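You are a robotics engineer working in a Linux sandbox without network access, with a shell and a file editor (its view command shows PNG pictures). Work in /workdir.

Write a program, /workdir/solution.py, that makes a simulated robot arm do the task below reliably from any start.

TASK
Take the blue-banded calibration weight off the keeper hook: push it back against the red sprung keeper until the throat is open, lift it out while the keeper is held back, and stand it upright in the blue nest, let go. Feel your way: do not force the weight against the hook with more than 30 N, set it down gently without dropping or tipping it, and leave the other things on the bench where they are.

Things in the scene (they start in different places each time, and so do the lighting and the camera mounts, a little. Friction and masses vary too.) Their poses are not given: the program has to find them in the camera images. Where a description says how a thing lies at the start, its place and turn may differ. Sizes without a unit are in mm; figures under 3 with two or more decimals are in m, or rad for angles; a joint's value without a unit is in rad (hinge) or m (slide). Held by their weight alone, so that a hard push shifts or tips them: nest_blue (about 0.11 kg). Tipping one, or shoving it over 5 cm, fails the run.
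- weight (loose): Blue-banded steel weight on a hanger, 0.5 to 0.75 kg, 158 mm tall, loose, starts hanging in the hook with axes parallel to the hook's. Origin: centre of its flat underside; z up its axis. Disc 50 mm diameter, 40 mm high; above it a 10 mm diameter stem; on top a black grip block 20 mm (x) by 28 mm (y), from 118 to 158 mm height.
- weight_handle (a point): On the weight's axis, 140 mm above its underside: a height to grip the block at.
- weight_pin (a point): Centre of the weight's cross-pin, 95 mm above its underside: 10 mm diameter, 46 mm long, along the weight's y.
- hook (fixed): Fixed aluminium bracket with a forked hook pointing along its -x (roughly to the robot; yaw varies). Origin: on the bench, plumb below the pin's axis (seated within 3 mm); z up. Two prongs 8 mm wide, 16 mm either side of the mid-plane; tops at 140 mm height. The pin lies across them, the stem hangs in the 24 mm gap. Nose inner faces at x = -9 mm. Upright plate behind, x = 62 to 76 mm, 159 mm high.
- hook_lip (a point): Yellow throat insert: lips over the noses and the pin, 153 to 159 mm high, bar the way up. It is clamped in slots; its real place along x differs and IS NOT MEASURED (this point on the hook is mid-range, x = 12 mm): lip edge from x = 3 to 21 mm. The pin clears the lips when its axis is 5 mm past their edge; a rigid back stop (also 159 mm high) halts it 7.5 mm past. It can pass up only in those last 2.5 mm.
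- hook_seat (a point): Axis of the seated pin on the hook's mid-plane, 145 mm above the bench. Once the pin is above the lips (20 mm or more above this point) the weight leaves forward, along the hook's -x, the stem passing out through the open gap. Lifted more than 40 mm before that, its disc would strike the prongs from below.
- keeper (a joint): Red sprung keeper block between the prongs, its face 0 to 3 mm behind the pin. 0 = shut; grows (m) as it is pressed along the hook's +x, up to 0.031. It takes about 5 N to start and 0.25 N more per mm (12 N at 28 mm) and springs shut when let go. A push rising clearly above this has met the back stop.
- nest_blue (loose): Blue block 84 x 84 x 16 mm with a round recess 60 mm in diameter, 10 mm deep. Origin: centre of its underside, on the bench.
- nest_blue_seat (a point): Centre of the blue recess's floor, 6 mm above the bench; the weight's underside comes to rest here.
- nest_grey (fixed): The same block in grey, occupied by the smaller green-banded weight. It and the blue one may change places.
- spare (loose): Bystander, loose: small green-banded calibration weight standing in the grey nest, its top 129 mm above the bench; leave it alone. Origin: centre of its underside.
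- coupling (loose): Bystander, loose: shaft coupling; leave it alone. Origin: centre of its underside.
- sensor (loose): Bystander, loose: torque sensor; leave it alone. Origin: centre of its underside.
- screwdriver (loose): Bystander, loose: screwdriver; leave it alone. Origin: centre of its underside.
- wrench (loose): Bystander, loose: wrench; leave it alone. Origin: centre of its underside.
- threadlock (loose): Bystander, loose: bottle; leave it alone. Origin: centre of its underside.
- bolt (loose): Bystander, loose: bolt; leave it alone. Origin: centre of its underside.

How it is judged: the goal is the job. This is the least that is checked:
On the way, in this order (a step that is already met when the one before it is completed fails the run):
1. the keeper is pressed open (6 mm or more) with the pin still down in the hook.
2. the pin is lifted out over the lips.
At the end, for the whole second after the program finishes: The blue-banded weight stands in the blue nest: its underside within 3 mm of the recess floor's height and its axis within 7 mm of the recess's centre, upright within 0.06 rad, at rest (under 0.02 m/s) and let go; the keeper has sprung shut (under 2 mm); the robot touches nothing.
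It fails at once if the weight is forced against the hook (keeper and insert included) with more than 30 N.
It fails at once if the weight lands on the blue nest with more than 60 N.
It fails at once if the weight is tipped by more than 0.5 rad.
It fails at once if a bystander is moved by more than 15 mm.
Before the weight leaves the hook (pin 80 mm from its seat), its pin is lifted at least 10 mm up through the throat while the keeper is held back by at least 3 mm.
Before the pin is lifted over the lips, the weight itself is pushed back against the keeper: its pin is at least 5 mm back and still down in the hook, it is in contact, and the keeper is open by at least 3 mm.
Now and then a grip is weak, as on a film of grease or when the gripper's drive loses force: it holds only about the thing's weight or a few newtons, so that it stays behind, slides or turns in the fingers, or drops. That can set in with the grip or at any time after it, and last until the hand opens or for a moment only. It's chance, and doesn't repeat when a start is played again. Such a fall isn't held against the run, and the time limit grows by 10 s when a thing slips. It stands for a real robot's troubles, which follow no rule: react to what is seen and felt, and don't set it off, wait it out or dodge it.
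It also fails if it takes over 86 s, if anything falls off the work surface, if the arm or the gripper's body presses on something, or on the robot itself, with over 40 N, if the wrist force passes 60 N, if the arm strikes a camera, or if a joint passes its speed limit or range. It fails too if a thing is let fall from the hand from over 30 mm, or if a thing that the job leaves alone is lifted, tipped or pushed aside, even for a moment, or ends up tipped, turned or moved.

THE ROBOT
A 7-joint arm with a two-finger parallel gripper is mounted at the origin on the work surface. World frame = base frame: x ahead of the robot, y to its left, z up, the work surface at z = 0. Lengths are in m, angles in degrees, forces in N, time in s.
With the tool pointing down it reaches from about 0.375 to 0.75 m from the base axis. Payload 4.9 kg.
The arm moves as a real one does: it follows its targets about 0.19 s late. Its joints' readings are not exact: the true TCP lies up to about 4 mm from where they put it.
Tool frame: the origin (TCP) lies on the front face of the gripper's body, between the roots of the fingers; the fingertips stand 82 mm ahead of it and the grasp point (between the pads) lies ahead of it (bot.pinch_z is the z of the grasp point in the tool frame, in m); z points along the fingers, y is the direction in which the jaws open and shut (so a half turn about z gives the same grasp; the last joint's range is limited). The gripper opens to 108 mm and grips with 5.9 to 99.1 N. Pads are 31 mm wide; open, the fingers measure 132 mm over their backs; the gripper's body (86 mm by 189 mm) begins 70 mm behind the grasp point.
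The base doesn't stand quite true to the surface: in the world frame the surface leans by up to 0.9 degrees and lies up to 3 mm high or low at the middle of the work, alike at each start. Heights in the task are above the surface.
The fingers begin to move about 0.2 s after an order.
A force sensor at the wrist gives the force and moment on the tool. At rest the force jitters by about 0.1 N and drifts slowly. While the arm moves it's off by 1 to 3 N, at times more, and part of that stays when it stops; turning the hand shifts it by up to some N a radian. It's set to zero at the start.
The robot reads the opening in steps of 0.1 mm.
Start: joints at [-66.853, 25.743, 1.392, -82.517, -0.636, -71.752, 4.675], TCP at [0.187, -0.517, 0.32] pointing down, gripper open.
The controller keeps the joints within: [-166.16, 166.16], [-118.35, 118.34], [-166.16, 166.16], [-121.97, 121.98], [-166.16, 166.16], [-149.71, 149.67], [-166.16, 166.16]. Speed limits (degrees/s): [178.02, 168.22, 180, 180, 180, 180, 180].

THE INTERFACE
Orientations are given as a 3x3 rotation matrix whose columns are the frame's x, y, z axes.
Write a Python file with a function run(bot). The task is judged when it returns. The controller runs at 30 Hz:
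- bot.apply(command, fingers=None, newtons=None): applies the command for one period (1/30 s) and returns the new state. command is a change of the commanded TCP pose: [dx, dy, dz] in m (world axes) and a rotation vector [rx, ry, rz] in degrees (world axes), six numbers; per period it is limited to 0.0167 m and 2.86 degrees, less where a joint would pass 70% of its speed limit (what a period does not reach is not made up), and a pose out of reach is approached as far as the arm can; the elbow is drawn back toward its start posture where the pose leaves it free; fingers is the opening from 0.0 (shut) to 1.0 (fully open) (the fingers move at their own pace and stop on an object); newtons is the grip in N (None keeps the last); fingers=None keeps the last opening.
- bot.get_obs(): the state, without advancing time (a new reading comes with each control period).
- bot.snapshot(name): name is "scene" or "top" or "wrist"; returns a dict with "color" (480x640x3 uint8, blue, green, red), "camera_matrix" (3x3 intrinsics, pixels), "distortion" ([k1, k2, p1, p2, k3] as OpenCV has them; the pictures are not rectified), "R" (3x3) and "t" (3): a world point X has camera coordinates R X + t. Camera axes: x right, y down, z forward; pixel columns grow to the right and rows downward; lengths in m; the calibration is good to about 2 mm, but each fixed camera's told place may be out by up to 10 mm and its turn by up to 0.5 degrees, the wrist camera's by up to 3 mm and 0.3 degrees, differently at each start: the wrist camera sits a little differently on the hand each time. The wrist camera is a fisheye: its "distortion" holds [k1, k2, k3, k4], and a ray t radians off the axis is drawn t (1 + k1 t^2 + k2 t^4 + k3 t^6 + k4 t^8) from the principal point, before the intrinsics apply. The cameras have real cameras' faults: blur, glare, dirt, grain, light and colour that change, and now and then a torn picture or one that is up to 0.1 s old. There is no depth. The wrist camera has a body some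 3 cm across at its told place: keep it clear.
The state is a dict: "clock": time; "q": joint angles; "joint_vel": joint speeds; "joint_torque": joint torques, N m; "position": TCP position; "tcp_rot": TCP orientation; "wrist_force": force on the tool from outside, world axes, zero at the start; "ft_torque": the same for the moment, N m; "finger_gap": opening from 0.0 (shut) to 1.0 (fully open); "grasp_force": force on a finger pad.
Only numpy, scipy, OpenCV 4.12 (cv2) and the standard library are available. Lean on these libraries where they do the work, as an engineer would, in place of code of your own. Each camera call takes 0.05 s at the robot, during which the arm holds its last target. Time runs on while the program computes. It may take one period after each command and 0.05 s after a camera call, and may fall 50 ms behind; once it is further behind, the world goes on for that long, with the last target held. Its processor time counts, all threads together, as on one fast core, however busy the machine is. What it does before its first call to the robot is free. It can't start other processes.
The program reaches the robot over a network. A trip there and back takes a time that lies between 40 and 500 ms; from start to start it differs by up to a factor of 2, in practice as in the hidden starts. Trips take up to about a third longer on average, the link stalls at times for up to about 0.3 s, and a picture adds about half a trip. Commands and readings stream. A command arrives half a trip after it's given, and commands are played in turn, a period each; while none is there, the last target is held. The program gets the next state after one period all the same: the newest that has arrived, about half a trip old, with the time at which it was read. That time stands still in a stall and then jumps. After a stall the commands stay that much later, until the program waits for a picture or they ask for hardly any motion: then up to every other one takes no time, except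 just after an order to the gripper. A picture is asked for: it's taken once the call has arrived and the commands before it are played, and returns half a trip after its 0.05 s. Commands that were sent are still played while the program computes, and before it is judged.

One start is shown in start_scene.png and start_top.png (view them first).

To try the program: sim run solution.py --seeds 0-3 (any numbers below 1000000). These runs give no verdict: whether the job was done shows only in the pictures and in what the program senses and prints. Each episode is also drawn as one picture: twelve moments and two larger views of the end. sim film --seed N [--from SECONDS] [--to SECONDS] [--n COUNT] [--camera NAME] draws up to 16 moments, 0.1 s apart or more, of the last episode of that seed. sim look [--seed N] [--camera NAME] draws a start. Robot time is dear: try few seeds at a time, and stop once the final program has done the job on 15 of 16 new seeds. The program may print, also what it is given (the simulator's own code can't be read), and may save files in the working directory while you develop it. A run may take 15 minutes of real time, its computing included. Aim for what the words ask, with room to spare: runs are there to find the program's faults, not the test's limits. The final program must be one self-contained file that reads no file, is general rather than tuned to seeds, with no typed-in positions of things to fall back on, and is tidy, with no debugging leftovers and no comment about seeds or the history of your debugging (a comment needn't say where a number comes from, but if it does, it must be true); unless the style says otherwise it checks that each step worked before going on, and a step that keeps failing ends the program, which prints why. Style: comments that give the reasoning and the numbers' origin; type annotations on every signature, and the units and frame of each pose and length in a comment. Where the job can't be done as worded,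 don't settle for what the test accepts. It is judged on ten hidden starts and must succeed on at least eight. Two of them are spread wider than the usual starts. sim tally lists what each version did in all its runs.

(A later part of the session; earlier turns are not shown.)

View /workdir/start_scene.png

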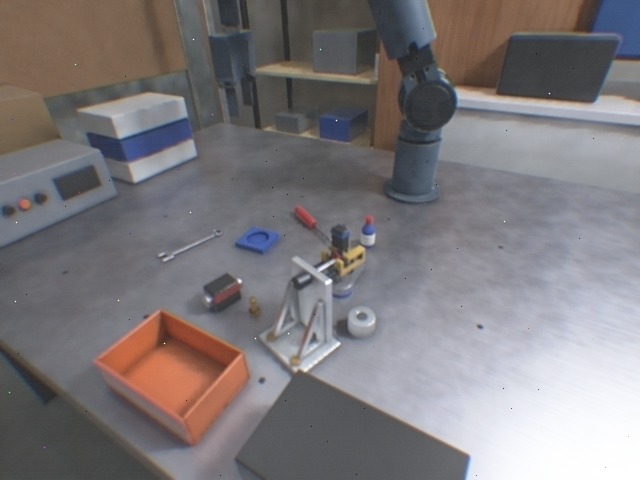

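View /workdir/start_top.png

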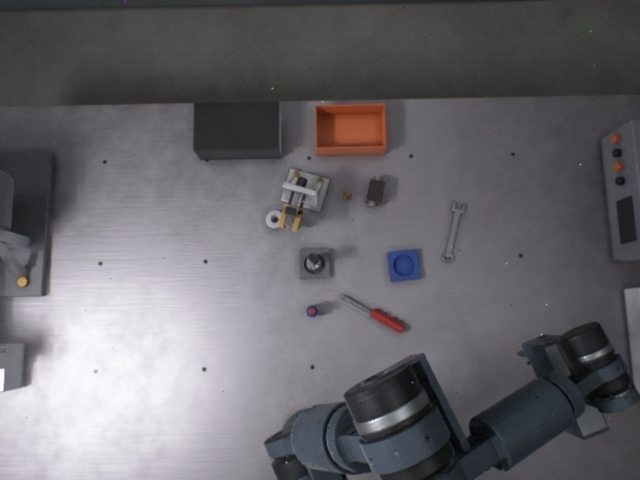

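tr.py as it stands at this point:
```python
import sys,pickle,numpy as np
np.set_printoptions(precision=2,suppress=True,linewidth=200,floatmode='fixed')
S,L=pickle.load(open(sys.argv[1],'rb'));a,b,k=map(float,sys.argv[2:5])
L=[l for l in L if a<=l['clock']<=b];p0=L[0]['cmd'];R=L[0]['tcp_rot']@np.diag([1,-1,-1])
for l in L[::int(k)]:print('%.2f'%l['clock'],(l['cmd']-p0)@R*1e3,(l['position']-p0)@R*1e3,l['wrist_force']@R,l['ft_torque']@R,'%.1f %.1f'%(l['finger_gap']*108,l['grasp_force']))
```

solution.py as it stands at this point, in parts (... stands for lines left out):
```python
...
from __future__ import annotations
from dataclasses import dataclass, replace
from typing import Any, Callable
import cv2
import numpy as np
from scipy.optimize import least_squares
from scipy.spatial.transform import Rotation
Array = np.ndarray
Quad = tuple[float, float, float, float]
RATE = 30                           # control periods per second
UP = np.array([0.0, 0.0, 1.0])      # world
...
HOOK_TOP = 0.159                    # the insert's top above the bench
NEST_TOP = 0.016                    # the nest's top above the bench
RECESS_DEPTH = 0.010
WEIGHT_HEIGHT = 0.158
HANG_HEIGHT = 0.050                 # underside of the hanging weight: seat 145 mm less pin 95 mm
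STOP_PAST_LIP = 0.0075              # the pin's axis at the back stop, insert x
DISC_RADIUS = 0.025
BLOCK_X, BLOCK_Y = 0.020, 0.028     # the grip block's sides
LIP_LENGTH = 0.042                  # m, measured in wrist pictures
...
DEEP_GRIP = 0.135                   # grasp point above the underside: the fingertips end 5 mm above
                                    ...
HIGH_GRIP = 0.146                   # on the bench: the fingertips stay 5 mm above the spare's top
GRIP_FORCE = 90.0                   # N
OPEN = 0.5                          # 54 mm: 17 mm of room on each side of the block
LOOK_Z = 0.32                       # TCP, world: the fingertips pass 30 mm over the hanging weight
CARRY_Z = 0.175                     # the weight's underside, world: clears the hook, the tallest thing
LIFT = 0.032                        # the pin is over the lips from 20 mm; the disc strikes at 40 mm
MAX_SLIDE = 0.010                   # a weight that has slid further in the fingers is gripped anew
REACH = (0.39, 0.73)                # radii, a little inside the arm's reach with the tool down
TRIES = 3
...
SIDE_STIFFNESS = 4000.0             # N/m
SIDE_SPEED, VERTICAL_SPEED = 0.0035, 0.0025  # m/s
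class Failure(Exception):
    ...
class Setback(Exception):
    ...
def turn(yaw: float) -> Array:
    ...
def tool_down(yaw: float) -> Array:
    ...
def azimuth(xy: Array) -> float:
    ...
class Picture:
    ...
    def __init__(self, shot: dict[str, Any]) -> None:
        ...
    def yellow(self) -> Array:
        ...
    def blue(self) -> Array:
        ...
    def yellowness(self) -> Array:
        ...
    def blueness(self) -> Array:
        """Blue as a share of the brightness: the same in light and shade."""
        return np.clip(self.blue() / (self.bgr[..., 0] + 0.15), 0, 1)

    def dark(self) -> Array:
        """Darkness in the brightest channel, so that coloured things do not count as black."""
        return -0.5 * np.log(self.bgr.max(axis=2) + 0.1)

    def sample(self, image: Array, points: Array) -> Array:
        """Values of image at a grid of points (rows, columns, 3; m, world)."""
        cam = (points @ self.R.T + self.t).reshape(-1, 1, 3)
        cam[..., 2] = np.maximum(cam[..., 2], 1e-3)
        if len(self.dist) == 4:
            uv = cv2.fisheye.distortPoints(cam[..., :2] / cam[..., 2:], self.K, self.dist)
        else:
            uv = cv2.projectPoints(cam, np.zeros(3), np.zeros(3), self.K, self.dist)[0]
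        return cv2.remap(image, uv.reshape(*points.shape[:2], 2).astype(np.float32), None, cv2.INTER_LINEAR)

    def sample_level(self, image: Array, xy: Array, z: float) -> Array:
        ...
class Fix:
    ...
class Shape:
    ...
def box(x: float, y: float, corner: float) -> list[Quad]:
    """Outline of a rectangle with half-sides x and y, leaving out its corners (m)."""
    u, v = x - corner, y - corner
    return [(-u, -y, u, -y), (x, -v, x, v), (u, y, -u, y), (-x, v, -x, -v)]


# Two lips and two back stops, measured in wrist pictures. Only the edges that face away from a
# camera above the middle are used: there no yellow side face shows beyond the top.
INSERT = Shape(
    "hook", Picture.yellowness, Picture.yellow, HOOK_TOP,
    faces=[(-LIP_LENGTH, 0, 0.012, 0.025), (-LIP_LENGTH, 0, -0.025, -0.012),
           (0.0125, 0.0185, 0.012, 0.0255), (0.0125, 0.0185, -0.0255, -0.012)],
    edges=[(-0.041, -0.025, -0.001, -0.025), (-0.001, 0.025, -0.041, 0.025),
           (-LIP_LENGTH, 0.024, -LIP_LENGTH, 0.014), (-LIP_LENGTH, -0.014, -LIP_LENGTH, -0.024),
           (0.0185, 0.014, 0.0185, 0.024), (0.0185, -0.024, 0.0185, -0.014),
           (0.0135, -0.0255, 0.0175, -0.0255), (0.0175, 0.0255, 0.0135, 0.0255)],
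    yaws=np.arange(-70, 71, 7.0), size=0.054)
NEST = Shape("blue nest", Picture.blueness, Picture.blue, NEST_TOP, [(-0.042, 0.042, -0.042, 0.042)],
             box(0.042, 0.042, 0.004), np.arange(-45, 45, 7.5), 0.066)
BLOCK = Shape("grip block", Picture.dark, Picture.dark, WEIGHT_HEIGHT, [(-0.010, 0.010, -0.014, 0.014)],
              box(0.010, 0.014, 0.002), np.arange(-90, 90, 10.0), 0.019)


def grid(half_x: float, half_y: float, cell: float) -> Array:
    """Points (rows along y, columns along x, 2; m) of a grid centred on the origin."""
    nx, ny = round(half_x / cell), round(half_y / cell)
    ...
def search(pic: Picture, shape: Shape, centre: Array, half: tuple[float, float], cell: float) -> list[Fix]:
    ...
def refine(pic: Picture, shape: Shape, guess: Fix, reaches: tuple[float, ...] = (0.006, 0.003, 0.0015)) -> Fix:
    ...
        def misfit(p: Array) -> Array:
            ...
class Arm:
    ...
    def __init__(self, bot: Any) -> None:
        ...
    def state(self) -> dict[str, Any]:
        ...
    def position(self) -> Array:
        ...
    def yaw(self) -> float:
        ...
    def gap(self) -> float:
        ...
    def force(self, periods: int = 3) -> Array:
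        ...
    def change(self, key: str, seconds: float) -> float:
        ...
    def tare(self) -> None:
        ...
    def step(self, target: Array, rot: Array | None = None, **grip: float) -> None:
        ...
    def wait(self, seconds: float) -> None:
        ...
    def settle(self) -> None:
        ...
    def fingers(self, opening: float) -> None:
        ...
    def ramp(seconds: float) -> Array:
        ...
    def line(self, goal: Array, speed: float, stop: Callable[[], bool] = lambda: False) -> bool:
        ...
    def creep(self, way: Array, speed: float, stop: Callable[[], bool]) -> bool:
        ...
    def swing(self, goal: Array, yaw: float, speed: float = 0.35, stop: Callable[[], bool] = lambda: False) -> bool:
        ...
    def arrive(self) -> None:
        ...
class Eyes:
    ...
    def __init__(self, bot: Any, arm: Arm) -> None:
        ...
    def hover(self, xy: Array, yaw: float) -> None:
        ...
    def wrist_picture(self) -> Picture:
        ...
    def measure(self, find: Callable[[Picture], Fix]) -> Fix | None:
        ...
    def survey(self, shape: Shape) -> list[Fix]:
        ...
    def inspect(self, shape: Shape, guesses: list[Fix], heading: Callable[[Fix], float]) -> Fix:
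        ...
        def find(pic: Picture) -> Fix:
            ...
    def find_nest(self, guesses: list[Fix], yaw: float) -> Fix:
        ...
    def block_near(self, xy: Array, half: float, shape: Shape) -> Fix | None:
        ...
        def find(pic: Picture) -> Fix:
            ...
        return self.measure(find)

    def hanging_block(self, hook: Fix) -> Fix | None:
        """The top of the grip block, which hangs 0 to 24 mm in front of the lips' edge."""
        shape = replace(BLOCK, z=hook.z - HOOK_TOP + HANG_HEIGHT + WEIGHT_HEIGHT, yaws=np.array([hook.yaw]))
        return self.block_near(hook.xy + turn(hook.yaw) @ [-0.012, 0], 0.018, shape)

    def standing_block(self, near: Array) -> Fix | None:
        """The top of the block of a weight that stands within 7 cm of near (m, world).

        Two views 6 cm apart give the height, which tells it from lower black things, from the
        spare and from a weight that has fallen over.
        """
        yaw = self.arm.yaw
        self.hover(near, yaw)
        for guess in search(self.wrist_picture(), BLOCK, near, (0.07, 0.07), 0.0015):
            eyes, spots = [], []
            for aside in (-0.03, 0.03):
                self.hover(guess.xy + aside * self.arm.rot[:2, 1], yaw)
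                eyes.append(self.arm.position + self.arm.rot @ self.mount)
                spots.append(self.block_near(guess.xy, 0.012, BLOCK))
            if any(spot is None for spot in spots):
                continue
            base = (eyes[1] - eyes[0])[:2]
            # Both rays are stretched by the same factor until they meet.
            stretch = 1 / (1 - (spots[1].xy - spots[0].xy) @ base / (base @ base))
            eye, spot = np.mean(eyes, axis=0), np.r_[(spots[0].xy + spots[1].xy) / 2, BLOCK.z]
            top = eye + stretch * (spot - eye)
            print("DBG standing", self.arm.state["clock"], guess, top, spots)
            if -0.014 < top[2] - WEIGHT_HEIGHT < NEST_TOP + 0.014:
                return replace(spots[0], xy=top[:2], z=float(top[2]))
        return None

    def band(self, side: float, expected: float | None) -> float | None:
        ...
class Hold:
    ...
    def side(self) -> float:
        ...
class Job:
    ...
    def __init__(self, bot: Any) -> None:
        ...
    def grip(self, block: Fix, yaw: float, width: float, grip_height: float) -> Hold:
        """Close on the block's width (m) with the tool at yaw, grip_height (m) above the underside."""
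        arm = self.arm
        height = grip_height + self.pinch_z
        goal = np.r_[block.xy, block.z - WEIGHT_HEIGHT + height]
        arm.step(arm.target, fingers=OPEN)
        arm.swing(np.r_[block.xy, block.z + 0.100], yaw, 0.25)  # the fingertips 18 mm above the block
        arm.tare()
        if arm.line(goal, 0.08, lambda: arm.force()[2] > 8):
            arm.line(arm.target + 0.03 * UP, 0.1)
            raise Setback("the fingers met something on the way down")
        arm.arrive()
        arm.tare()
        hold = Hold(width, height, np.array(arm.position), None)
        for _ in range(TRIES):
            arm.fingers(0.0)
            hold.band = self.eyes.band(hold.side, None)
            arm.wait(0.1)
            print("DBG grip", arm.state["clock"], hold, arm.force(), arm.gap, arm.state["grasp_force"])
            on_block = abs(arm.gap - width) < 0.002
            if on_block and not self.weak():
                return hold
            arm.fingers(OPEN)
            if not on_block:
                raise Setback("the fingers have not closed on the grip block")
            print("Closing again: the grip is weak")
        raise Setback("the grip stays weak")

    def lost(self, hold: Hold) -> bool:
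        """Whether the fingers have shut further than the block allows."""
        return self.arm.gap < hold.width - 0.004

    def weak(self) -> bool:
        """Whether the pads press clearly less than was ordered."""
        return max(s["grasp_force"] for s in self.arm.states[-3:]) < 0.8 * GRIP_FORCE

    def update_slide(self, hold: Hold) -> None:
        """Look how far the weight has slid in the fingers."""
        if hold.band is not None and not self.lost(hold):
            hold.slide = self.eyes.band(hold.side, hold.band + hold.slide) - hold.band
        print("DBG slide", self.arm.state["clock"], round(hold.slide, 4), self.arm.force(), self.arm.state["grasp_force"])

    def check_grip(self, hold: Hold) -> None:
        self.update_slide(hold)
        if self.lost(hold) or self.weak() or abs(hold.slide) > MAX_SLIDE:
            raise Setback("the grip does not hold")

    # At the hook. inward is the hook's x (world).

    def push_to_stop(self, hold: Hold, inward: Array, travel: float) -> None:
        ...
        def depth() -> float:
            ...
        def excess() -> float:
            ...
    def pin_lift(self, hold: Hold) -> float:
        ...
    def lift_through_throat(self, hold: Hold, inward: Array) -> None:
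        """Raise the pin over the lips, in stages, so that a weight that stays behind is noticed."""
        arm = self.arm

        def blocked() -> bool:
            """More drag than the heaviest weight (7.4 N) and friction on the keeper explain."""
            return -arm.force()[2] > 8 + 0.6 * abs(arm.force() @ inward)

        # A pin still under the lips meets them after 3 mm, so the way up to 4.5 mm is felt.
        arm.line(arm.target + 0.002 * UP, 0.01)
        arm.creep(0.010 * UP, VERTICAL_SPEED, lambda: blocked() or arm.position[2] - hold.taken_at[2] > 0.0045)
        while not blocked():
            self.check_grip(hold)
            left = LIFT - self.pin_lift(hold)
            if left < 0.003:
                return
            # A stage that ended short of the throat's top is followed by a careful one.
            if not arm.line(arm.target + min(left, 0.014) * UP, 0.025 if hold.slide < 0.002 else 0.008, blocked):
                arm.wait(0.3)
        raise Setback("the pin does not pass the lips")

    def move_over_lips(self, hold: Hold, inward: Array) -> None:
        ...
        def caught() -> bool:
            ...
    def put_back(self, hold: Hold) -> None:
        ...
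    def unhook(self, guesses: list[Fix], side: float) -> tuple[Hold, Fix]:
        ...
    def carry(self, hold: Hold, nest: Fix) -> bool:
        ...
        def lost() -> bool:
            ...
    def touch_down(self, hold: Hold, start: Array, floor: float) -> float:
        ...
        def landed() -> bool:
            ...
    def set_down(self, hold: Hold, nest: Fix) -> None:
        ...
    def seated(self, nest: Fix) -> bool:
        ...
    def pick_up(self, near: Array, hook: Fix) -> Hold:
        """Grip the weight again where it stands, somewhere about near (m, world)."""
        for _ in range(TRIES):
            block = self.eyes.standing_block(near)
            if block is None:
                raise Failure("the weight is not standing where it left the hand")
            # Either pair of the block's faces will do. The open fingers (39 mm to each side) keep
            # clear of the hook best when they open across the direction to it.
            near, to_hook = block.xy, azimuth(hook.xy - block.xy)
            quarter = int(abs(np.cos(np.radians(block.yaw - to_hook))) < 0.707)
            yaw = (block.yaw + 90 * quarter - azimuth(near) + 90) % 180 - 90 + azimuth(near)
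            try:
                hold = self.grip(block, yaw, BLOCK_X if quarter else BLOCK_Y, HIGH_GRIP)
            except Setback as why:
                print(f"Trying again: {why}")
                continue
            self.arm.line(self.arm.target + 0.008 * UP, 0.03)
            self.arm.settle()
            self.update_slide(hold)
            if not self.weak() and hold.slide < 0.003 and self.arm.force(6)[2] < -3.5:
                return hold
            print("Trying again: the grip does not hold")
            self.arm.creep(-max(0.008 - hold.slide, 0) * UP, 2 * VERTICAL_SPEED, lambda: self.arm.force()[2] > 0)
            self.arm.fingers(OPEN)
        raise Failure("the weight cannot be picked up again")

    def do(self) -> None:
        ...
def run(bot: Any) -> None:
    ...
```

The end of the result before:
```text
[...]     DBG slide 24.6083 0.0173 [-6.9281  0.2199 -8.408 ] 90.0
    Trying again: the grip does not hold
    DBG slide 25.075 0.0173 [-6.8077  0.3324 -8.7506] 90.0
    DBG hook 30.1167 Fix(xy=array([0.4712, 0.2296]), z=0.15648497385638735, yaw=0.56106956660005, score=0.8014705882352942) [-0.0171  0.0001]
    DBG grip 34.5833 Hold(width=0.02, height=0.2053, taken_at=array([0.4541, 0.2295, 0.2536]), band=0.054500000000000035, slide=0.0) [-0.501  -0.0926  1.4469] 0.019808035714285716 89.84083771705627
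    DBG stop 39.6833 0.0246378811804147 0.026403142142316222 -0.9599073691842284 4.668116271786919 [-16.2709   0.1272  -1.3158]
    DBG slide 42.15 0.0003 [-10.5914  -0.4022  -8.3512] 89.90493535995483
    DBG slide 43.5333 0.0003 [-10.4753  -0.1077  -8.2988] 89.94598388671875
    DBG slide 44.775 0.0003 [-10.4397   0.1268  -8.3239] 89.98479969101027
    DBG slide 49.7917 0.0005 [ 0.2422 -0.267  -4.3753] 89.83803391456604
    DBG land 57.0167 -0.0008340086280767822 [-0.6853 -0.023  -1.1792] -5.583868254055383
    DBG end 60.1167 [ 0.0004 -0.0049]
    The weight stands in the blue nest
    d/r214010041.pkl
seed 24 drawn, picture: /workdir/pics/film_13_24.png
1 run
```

```bash
cd /workdir; python3 tr.py d/r214010041.pkl 20.5 27.5 6; python3 - <<'E'
import pickle,cv2,numpy as np
I=[]
for f,ts in (('d/r213944588.pkl',[31.5,34.5,36.5,42,45,48]),('d/r214010041.pkl',[21,24.6,60.1])):
    S,L=pickle.load(open(f,'rb'));print([round(s['obs']['clock'],1) for s in S])
    for t in ts:
        s=min(S,key=lambda s:abs(s['obs']['clock']-t));i=s['color'].copy();cv2.putText(i,'%.1f'%s['obs']['clock'],(5,20),0,.7,(0,255,255),2);I.append(i)
cv2.imwrite('m.png',np.vstack([np.hstack(I[k:k+3]) for k in range(0,9,3)]))
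E
```

View /workdir/m.png

```text
20.50 [0.00 0.00 0.00] [-0.19  2.86 -2.67] [-0.06 10.28 -8.47] [ 2.71 -0.09  0.01] 19.8 89.9
20.72 [-0.00  0.01  0.50] [-0.22  2.87 -2.14] [-0.02  9.96 -8.42] [ 2.72 -0.06  0.06] 19.8 89.9
20.92 [-0.00  0.01  1.00] [-0.15  2.41 -1.27] [-0.91  8.06 -2.83] [2.04 0.11 0.02] 21.9 5.9
21.64 [-0.00  0.01  1.35] [0.09 1.66 0.38] [-0.20  7.30 -3.54] [ 1.72 -0.03  0.02] 30.4 4.7
21.84 [-0.00  0.02  1.66] [0.09 1.66 0.38] [-0.14  7.26 -3.49] [ 1.74 -0.02  0.02] 30.4 4.7
22.03 [-0.00  0.02  2.32] [0.08 1.69 0.48] [-0.15  7.22 -4.14] [ 1.73 -0.05  0.02] 30.3 4.6
22.24 [-0.01  0.03  3.29] [0.05 1.74 0.92] [ 0.13  7.34 -4.43] [ 1.75 -0.04  0.02] 29.7 4.7
22.43 [-0.01  0.05  4.53] [0.02 1.80 1.61] [-0.07  7.49 -5.56] [1.79 0.00 0.03] 29.4 4.7
22.62 [-0.01  0.06  5.97] [-0.07  2.00  2.47] [ 0.54  7.90 -7.04] [ 1.91 -0.07  0.02] 28.4 4.7
22.84 [-0.01  0.08  7.53] [-0.13  2.10  3.77] [ 0.17  7.92 -7.89] [ 1.88 -0.02  0.03] 27.6 4.7
23.04 [-0.02  0.09  9.14] [-0.11  2.09  5.28] [ 0.24  7.29 -7.88] [1.82 0.01 0.04] 27.0 4.8
23.24 [-0.02  0.11 10.70] [-0.19  2.26  6.67] [ 0.25  7.67 -9.42] [ 1.94 -0.06  0.04] 26.6 5.3
23.44 [-0.02  0.13 12.14] [-0.10  2.07  8.37] [-0.65  6.84 -8.24] [1.69 0.10 0.03] 26.2 4.8
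23.62 [-0.02  0.14 13.38] [-0.06  2.03  9.75] [-0.44  6.71 -8.05] [1.62 0.06 0.03] 25.8 4.9
23.84 [-0.02  0.15 14.35] [-0.05  2.02 11.28] [-0.24  6.37 -8.10] [1.61 0.04 0.04] 25.3 4.9
24.04 [-0.03  0.16 15.01] [-0.03  2.01 12.41] [-0.19  6.18 -8.49] [1.60 0.02 0.02] 25.1 4.8
24.24 [-0.03  0.16 15.31] [-0.04  1.98 13.25] [-0.16  6.42 -8.57] [1.60 0.01 0.01] 24.8 4.9
24.43 [-0.03  0.16 15.33] [-0.05  2.00 13.70] [-0.05  6.59 -8.08] [1.58 0.00 0.03] 24.6 4.9
25.02 [-0.03  0.16 15.33] [-0.06  2.02 13.84] [ 0.10  6.21 -8.73] [ 1.55 -0.03  0.03] 24.6 4.8
25.41 [-0.02  0.15 14.63] [-0.06  2.02 13.85] [ 0.21  6.33 -8.90] [ 1.56 -0.01  0.05] 24.6 4.8
25.62 [-0.02  0.24 13.93] [-0.06  2.02 13.84] [ 0.16  6.29 -8.81] [ 1.55 -0.03  0.03] 24.6 4.8
25.82 [-0.04  1.66 13.92] [-0.00  1.80 13.78] [-0.30  6.53 -6.90] [1.62 0.15 0.03] 24.7 5.0
26.00 [-0.07  4.61 13.89] [-0.06  2.06 13.56] [ 0.02  6.54 -2.58] [1.70 0.02 0.04] 24.8 5.6
26.21 [-0.11  8.74 13.85] [-0.01  4.08 13.55] [-0.64  6.32 -2.42] [1.55 0.06 0.03] 24.9 5.5
26.42 [-0.16 13.56 13.80] [-0.08  7.43 13.59] [-0.27  5.24 -3.17] [ 1.37 -0.05  0.03] 24.8 5.3
26.62 [-0.21 18.47 13.75] [-0.11 11.63 13.64] [ 0.86  4.78 -3.31] [ 1.15 -0.08  0.03] 24.8 5.1
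26.81 [-0.25 22.89 13.70] [-0.23 15.81 13.82] [-0.10  2.78 -3.52] [ 0.88 -0.02  0.03] 23.9 5.1
26.99 [-0.29 26.28 13.66] [-0.33 20.01 14.13] [ 0.33  2.81 -4.10] [ 0.63 -0.03  0.02] 22.4 5.4
27.22 [-0.31 28.24 13.64] [-0.35 23.67 14.81] [-0.22 -0.83  2.00] [-0.10  0.02  0.02] 21.4 5.6
27.42 [-0.31 28.62 13.64] [-0.35 26.84 14.56] [ 0.13 -0.51  2.46] [-0.05 -0.03  0.01] 20.7 5.8
[0.1, 0.3, 0.6, 4.1, 4.3, 7.2, 7.3, 10.6, 10.7, 10.9, 11.1, 14.7, 14.9, 22.0, 23.4, 24.6, 32.9, 34.5, 34.7, 34.9, 36.7, 36.9, 41.9, 42.1, 42.3, 45.9, 47.4, 47.5, 49.1, 49.3, 49.5, 49.7, 51.0, 51.2, 51.4, 51.5, 53.1, 53.3, 55.0, 55.2, 55.4, 55.6, 57.1, 57.3, 57.5, 57.7]
[0.1, 0.3, 0.6, 4.3, 4.5, 7.5, 7.7, 9.8, 10.0, 10.2, 10.4, 13.7, 13.9, 21.4, 21.6, 24.8, 25.0, 25.3, 30.3, 30.5, 30.7, 30.9, 31.1, 34.3, 34.5, 42.4, 43.7, 45.0, 50.2, 60.3, 60.5, 60.7, 60.9]
```

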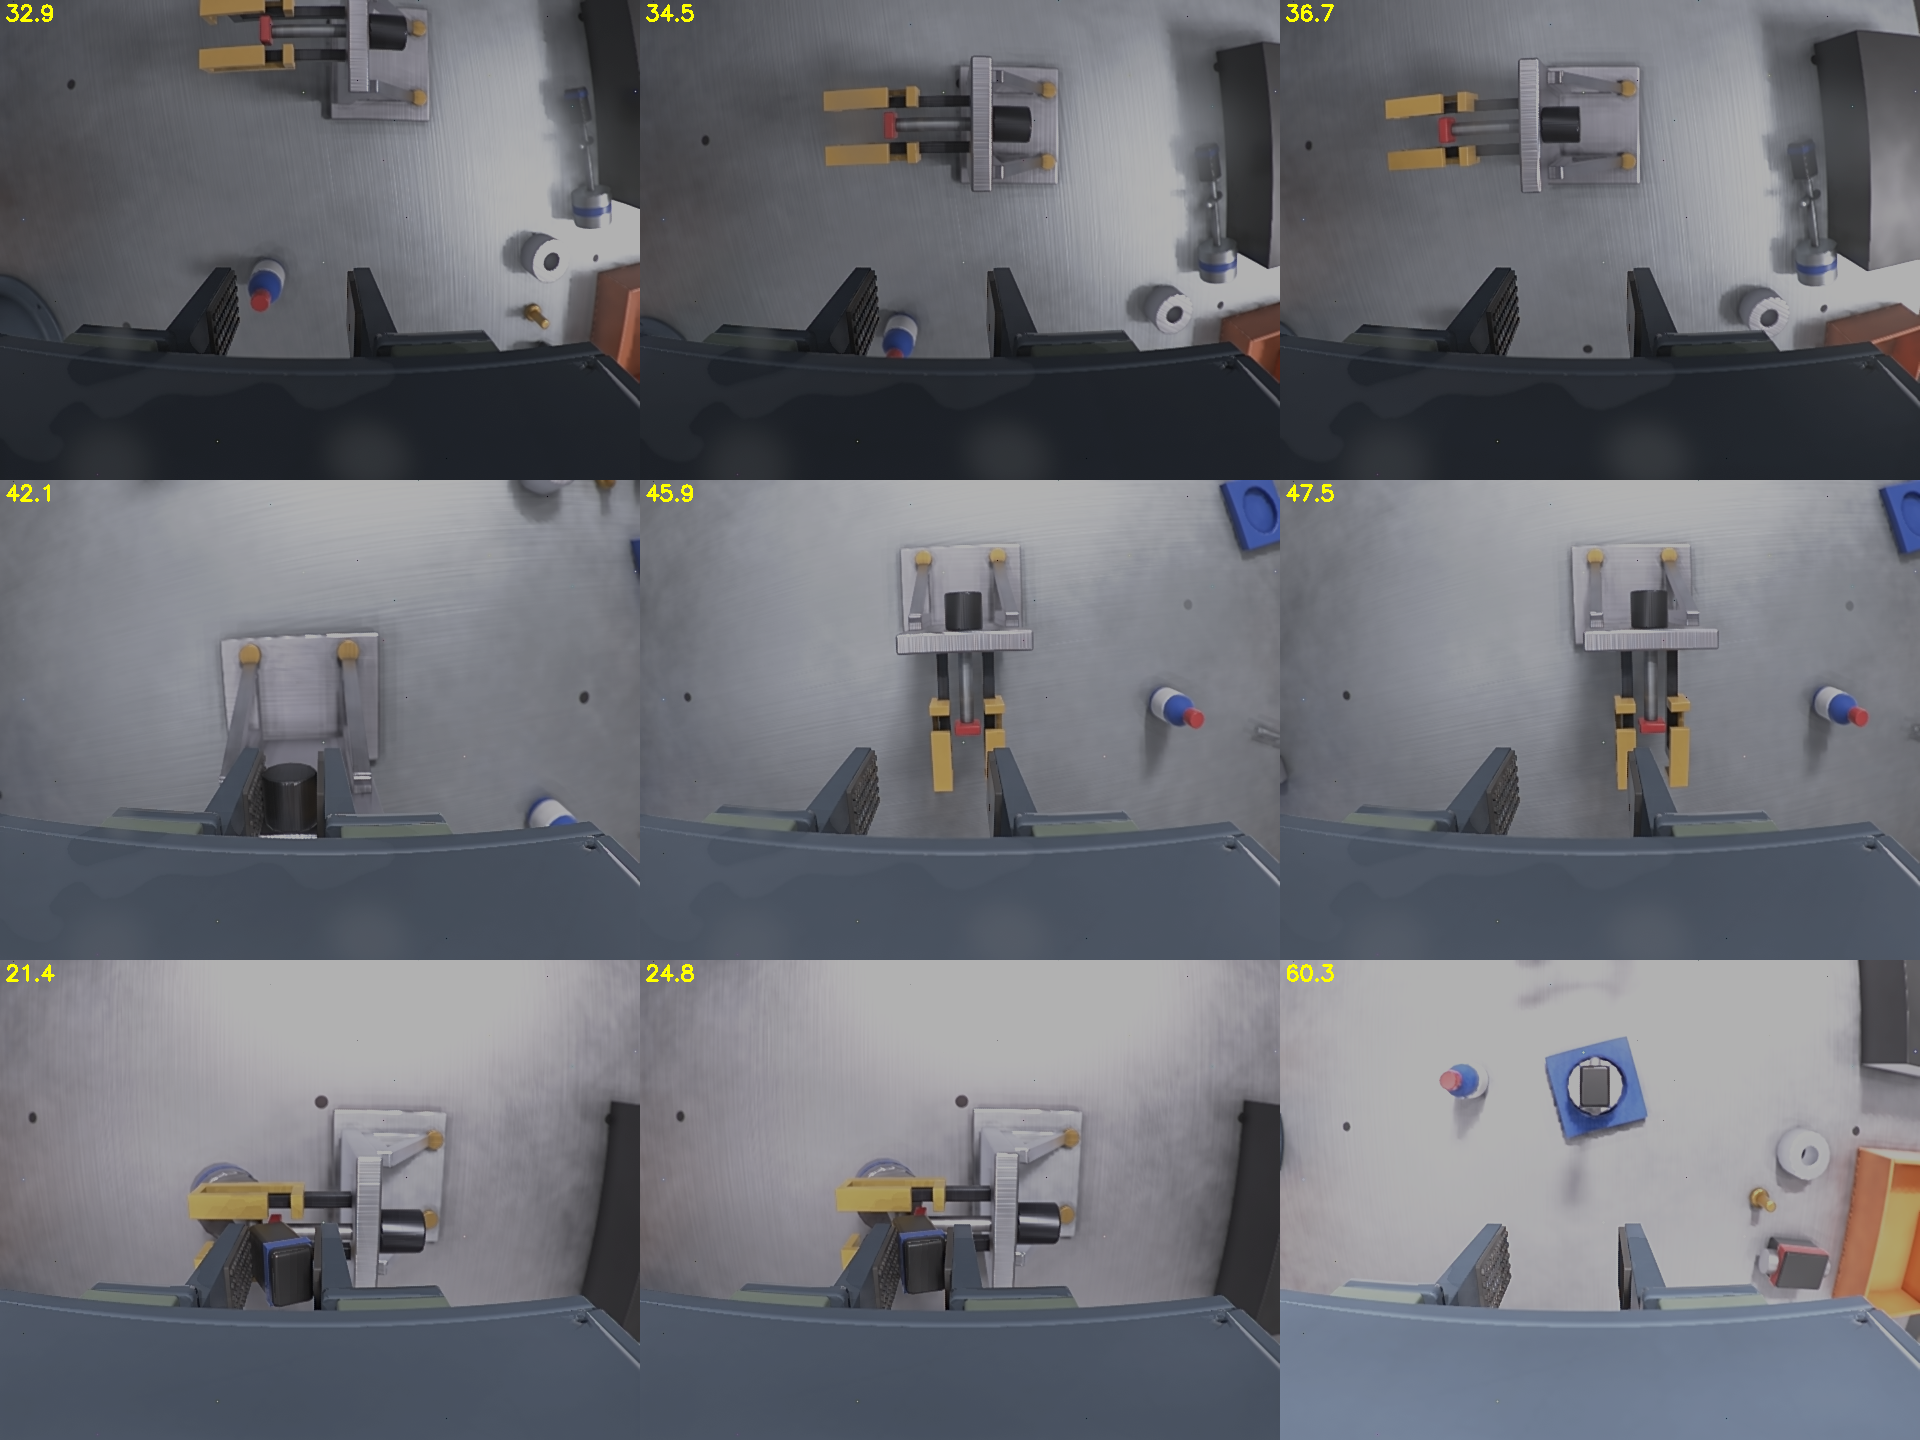

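```bash
cd /workdir; cat > t4.py <<'E'
from solution import *
import pickle,glob
np.set_printoptions(precision=1,suppress=True)
T=[]
def gdark(p): return -0.5*np.log(p.bgr.max(axis=2)+0.1)
def black(p): return p.dark()-1.5*p.blueness()
for f in sorted(glob.glob('d/r*.pkl'))[1:]:
    S,L=pickle.load(open(f,'rb'))
    if '3944588' in f:continue
    p=Picture(S[-1]);n=refine(p,NEST,search(p,NEST,p.eye[:2],(.03,.03),.002)[0]);o=[]
    for sh in (BLOCK,replace(BLOCK,colour=black),replace(BLOCK,colour=black,tint=black)):
        sh=replace(sh,z=n.z+.148);m=search(p,sh,n.xy,(.012,.012),.001)[0];r=refine(p,sh,m,(.003,.0015))
        o+=[(m.xy-n.xy)*1e3,round(m.score,2),(r.xy-n.xy)*1e3,round(r.score,2),round(r.z,3),'|']
    print(*o)
    T.append(np.clip(p.sample_level(p.bgr,n.xy+grid(.035,.035,.0002),.16)*110,0,255).astype('u1'))
T+=[T[0]*0]*(-len(T)%5)
cv2.imwrite('m.png',np.vstack([np.hstack(T[k:k+5]) for k in range(0,len(T),5)]))
E
python3 t4.py
```

View /workdir/m.png

```text
[ 2. -1.] 0.76 [ 1.2 -0.8] 1.0 0.146 | [2. 0.] 0.81 [ 1.2 -0.8] 1.0 0.146 | [2. 0.] 0.81 [ 1.1 -0.9] 1.0 0.145 |
[ 1. -2.] 0.74 [ 1.  -0.6] 1.0 0.146 | [ 1. -1.] 0.82 [ 1.  -0.6] 1.0 0.146 | [ 1. -1.] 0.82 [ 1.  -0.7] 1.0 0.145 |
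[0. 0.] 0.74 [0.2 0.3] 1.0 0.15 | [0. 1.] 0.83 [0.2 0.3] 1.0 0.149 | [0. 1.] 0.83 [0.1 0.2] 1.0 0.148 |
[ 1. -3.] 0.77 [ 1.4 -0.9] 1.0 0.148 | [ 1. -2.] 0.84 [ 1.4 -0.9] 1.0 0.148 | [ 1. -2.] 0.84 [ 1.4 -1. ] 1.0 0.148 |
[1. 0.] 0.65 [ 0.2 -0.4] 1.0 0.149 | [ 1. -1.] 0.77 [ 0.2 -0.4] 1.0 0.149 | [ 1. -1.] 0.77 [ 0.3 -0.3] 1.0 0.148 |
[ 0. -4.] 0.72 [ 0.5 -1. ] 1.0 0.152 | [ 1. -2.] 0.81 [ 0.5 -1. ] 1.0 0.152 | [ 1. -2.] 0.81 [ 0.5 -1.1] 1.0 0.151 |
[-1.  0.] 0.57 [-0.3 -0.4] 1.0 0.148 | [-1.  0.] 0.71 [-0.3 -0.4] 1.0 0.148 | [-1.  0.] 0.71 [-0.3 -0.4] 1.0 0.148 |
[-1.  0.] 0.57 [-0.8  0.2] 1.0 0.146 | [-1.  1.] 0.82 [-0.8  0.2] 1.0 0.146 | [-1.  1.] 0.82 [-0.8  0.2] 1.0 0.146 |
[ 0. -5.] 0.64 [ 0.1 -5.1] 0.65 0.148 | [ 0. -1.] 0.78 [ 0.1 -0.2] 1.0 0.147 | [ 0. -1.] 0.78 [ 0.1 -0.3] 1.0 0.147 |
```

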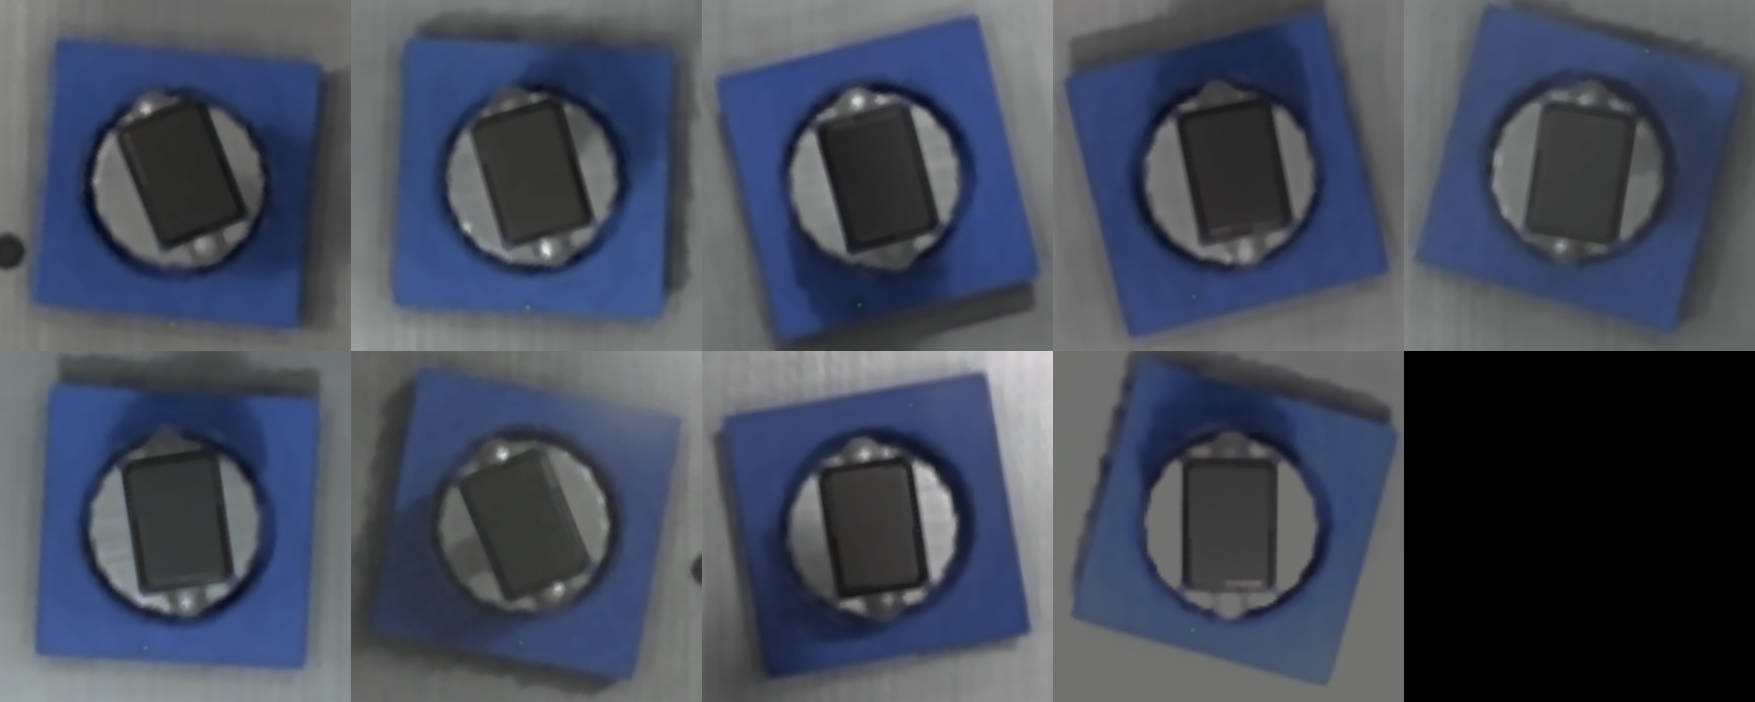

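```bash
cd /workdir; python3 - <<'E'
s=open('solution.py').read()
def rep(a,b,n=1):
    global s
    assert s.count(a)==n,(a,s.count(a))
    s=s.replace(a,b)
rep('''    def sample(self, image''','''    def blackness(self) -> Array:
        """Darkness that leaves out the blue nest's shadows."""
        return self.dark() - 1.5 * self.blueness()

    def sample(self, image''')
rep('"grip block", Picture.dark, Picture.dark,','"grip block", Picture.blackness, Picture.dark,')
rep('def standing_block(self, near: Array)','def standing_block(self, near: Array, hook: Fix)')
rep('''            eyes, spots = [], []
''','''            along, across = (guess.xy - hook.xy) @ turn(hook.yaw)
            if -LIP_LENGTH < along < 0.14 and abs(across) < 0.03:
                continue  # a part of the hook, such as the keeper's black knob
            eyes, spots = [], []
''')
rep('self.eyes.standing_block(near)','self.eyes.standing_block(near, hook)')
rep('''    def weak(self) -> bool:
        """Whether the pads press clearly less than was ordered."""
        return max(s["grasp_force"] for s in self.arm.states[-3:]) < 0.8 * GRIP_FORCE
''','''    def weak(self, hold: Hold) -> bool:
        """Whether the pads press clearly less than was ordered, or have been prised apart."""
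        pressing = max(s["grasp_force"] for s in self.arm.states[-3:])
        return pressing < 0.8 * GRIP_FORCE or self.arm.gap > hold.width + 0.002
''')
s=s.replace('self.weak()','self.weak(hold)')
a=s.index('        # A pin still under the lips meets');b=s.index('        raise Setback("the pin does not pass')
s=s[:a]+'''        def risen() -> float:
            """The pin's measured height above its seat, m."""
            return float(arm.position[2] - hold.taken_at[2] - max(hold.slide, 0))

        def halt() -> bool:
            return blocked() or self.weak(hold)

        arm.line(arm.target + 0.002 * UP, 0.01)  # takes up the arm's give
        for _ in range(8):
            left = LIFT - self.pin_lift(hold)
            if risen() < 0.004:  # a pin still under the lips meets them after 3 mm
                arm.creep(0.010 * UP, VERTICAL_SPEED, lambda: halt() or risen() > 0.0045)
            elif left < 0.003:
                return
            elif not arm.line(arm.target + min(left, 0.014) * UP, 0.025, halt):
                arm.wait(0.3)
            if blocked():
                break
            self.check_grip(hold)
'''+s[b:]
rep('''    def check_grip(self, hold: Hold) -> None:
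''','''    def check_grip(self, hold: Hold) -> None:
        """A small slide is made up for by lifting further; anything worse needs a new grip."""
''')
open('solution.py','w').write(s)
E
(cat solution.py rec.py inj.py; echo "inject('carry',1,'drop')") > dev.py; sim run dev.py --seeds 30
(cat solution.py rec.py; cat <<'E'
_sd=Job.set_down
Job.set_down=lambda self,h,n:_sd(self,h,replace(n,xy=n.xy+0.0075*self.arm.rot[:2,0]))
E
) > dev.py; sim run dev.py --seeds 29
```

```text
seed 30: ran (59.88 s, 0.15 s of it while the program computed)
  peaks (forces smoothed over 0.04 s; joint_speed as a share of its limit): {'wrist_N': 16.69, 'joint_speed': 0.42}
  printed:
    DBG nest 6.7583 Fix(xy=array([ 0.625 , -0.3246]), z=0.008749724316518694, yaw=13.724887626951482, score=0.9935064935064936) [-0.0017 -0.0011  0.    ] -90.0
    DBG hook 10.7833 Fix(xy=array([0.6065, 0.2589]), z=0.15710610698901706, yaw=4.196172806706867, score=0.8382352941176471) [-0.0105  0.0008]
    DBG grip 15.3917 Hold(width=0.02, height=0.2053, taken_at=array([0.596 , 0.2589, 0.2542]), band=0.054000000000000034, slide=0.0) [-0.9819 -0.3478  5.3715] 0.019808035714285716 89.99717831611633
    DBG stop 20.1333 0.018008987156300824 0.02038386089167617 -0.4966103438312821 6.4600187910345905 [-16.4889  -1.5213  -1.9768]
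    DBG slide 22.775 0.0005 [-9.4628 -0.9753 -7.5849] 90.0219476222992
    DBG slide 24.2667 0.0005 [-9.4539 -0.657  -7.4901] 90.04484295845032
    DBG slide 25.5167 0.0008 [-9.3812 -0.5984 -7.4967] 90.06522059440613
    INJECT drop 28.0583
    The weight has slipped out of the fingers
    DBG standing 34.9417 Fix(xy=array([0.5244, 0.2481]), z=0.158, yaw=0.0, score=0.8091247081756592) [0.5242 0.2478 0.1537] [Fix(xy=array([0.5246, 0.2478]), z=0.158, yaw=3.5932927434749162, score=1.0), Fix(xy=array([0.5237, 0.2477]), z=0.158, yaw=3.9154448501670975, score=0.9404761904761905)]
    DBG grip 40.475 Hold(width=0.028, height=0.2163, taken_at=array([0.5239, 0.2475, 0.2126]), band=0.06275000000000004, slide=0.0) [ 0.1806 -0.35   -0.6587] 0.02773125 89.97510194778442
    DBG slide 41.6833 0.0003 [ 0.2156  0.1109 -5.921 ] 89.97336387634277
    DBG slide 46.925 0.0008 [ 1.4946  0.1965 -5.7452] 89.9748945236206
    DBG land 54.225 -0.0024201444750056866 [ 0.0513  0.5093 -2.9513] -5.848673827090091
    DBG end 57.4583 [ 0.     -0.0013]
    The weight stands in the blue nest
    d/r214107005.pkl
seed 30 drawn, picture: /workdir/pics/film_14_30.png
1 run
seed 29: ran (48.05 s, 0.14 s of it while the program computed)
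  peaks (forces smoothed over 0.04 s; joint_speed as a share of its limit): {'wrist_N': 14.64, 'joint_speed': 0.44}
  printed:
    DBG nest 7.025 Fix(xy=array([ 0.5913, -0.0522]), z=0.01377998547758939, yaw=16.66965093825808, score=0.9805194805194806) [-0.0026 -0.0005  0.    ] 90.0
    DBG hook 9.3417 Fix(xy=array([0.5441, 0.1084]), z=0.16012856474369613, yaw=-10.320217512124541, score=0.8235294117647058) [-0.0047 -0.0015]
    DBG grip 14.0583 Hold(width=0.02, height=0.2053, taken_at=array([0.5389, 0.1075, 0.2568]), band=0.056500000000000036, slide=0.0) [ 0.2511 -0.0948  0.0521] 0.019808035714285716 89.92386102676392
    DBG stop 17.9667 0.012183843059155389 0.014647021845977085 -0.4611902206824756 5.609725761476863 [-13.8964   3.3485  -2.6496]
    DBG slide 20.3 0.0003 [-7.6794  1.3787 -8.0093] 89.96555685997009
    DBG slide 21.675 0.0005 [-7.6187  1.5159 -8.0896] 89.98780488967896
    DBG slide 22.9417 0.0005 [-7.1933  1.1846 -8.1796] 90.00542521476746
    DBG slide 27.9167 0.0008 [ 0.2154  0.1388 -6.0757] 89.92421865463257
    DBG land 31.0833 0.011533439062031525 [-0.6605 -0.1984 -2.6188] -6.218126755669287
    DBG land 35.4333 0.011825805659256727 [-0.4109 -0.1596 -1.9243] -6.019378386762406
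    DBG land 42.6583 0.001767597930131648 [-0.5916  0.0763 -3.0659] -5.804594645955874
    DBG end 45.75 [0.0007 0.001 ]
    The weight stands in the blue nest
    d/r214149791.pkl
seed 29 drawn, picture: /workdir/pics/film_15_29.png
1 run
```

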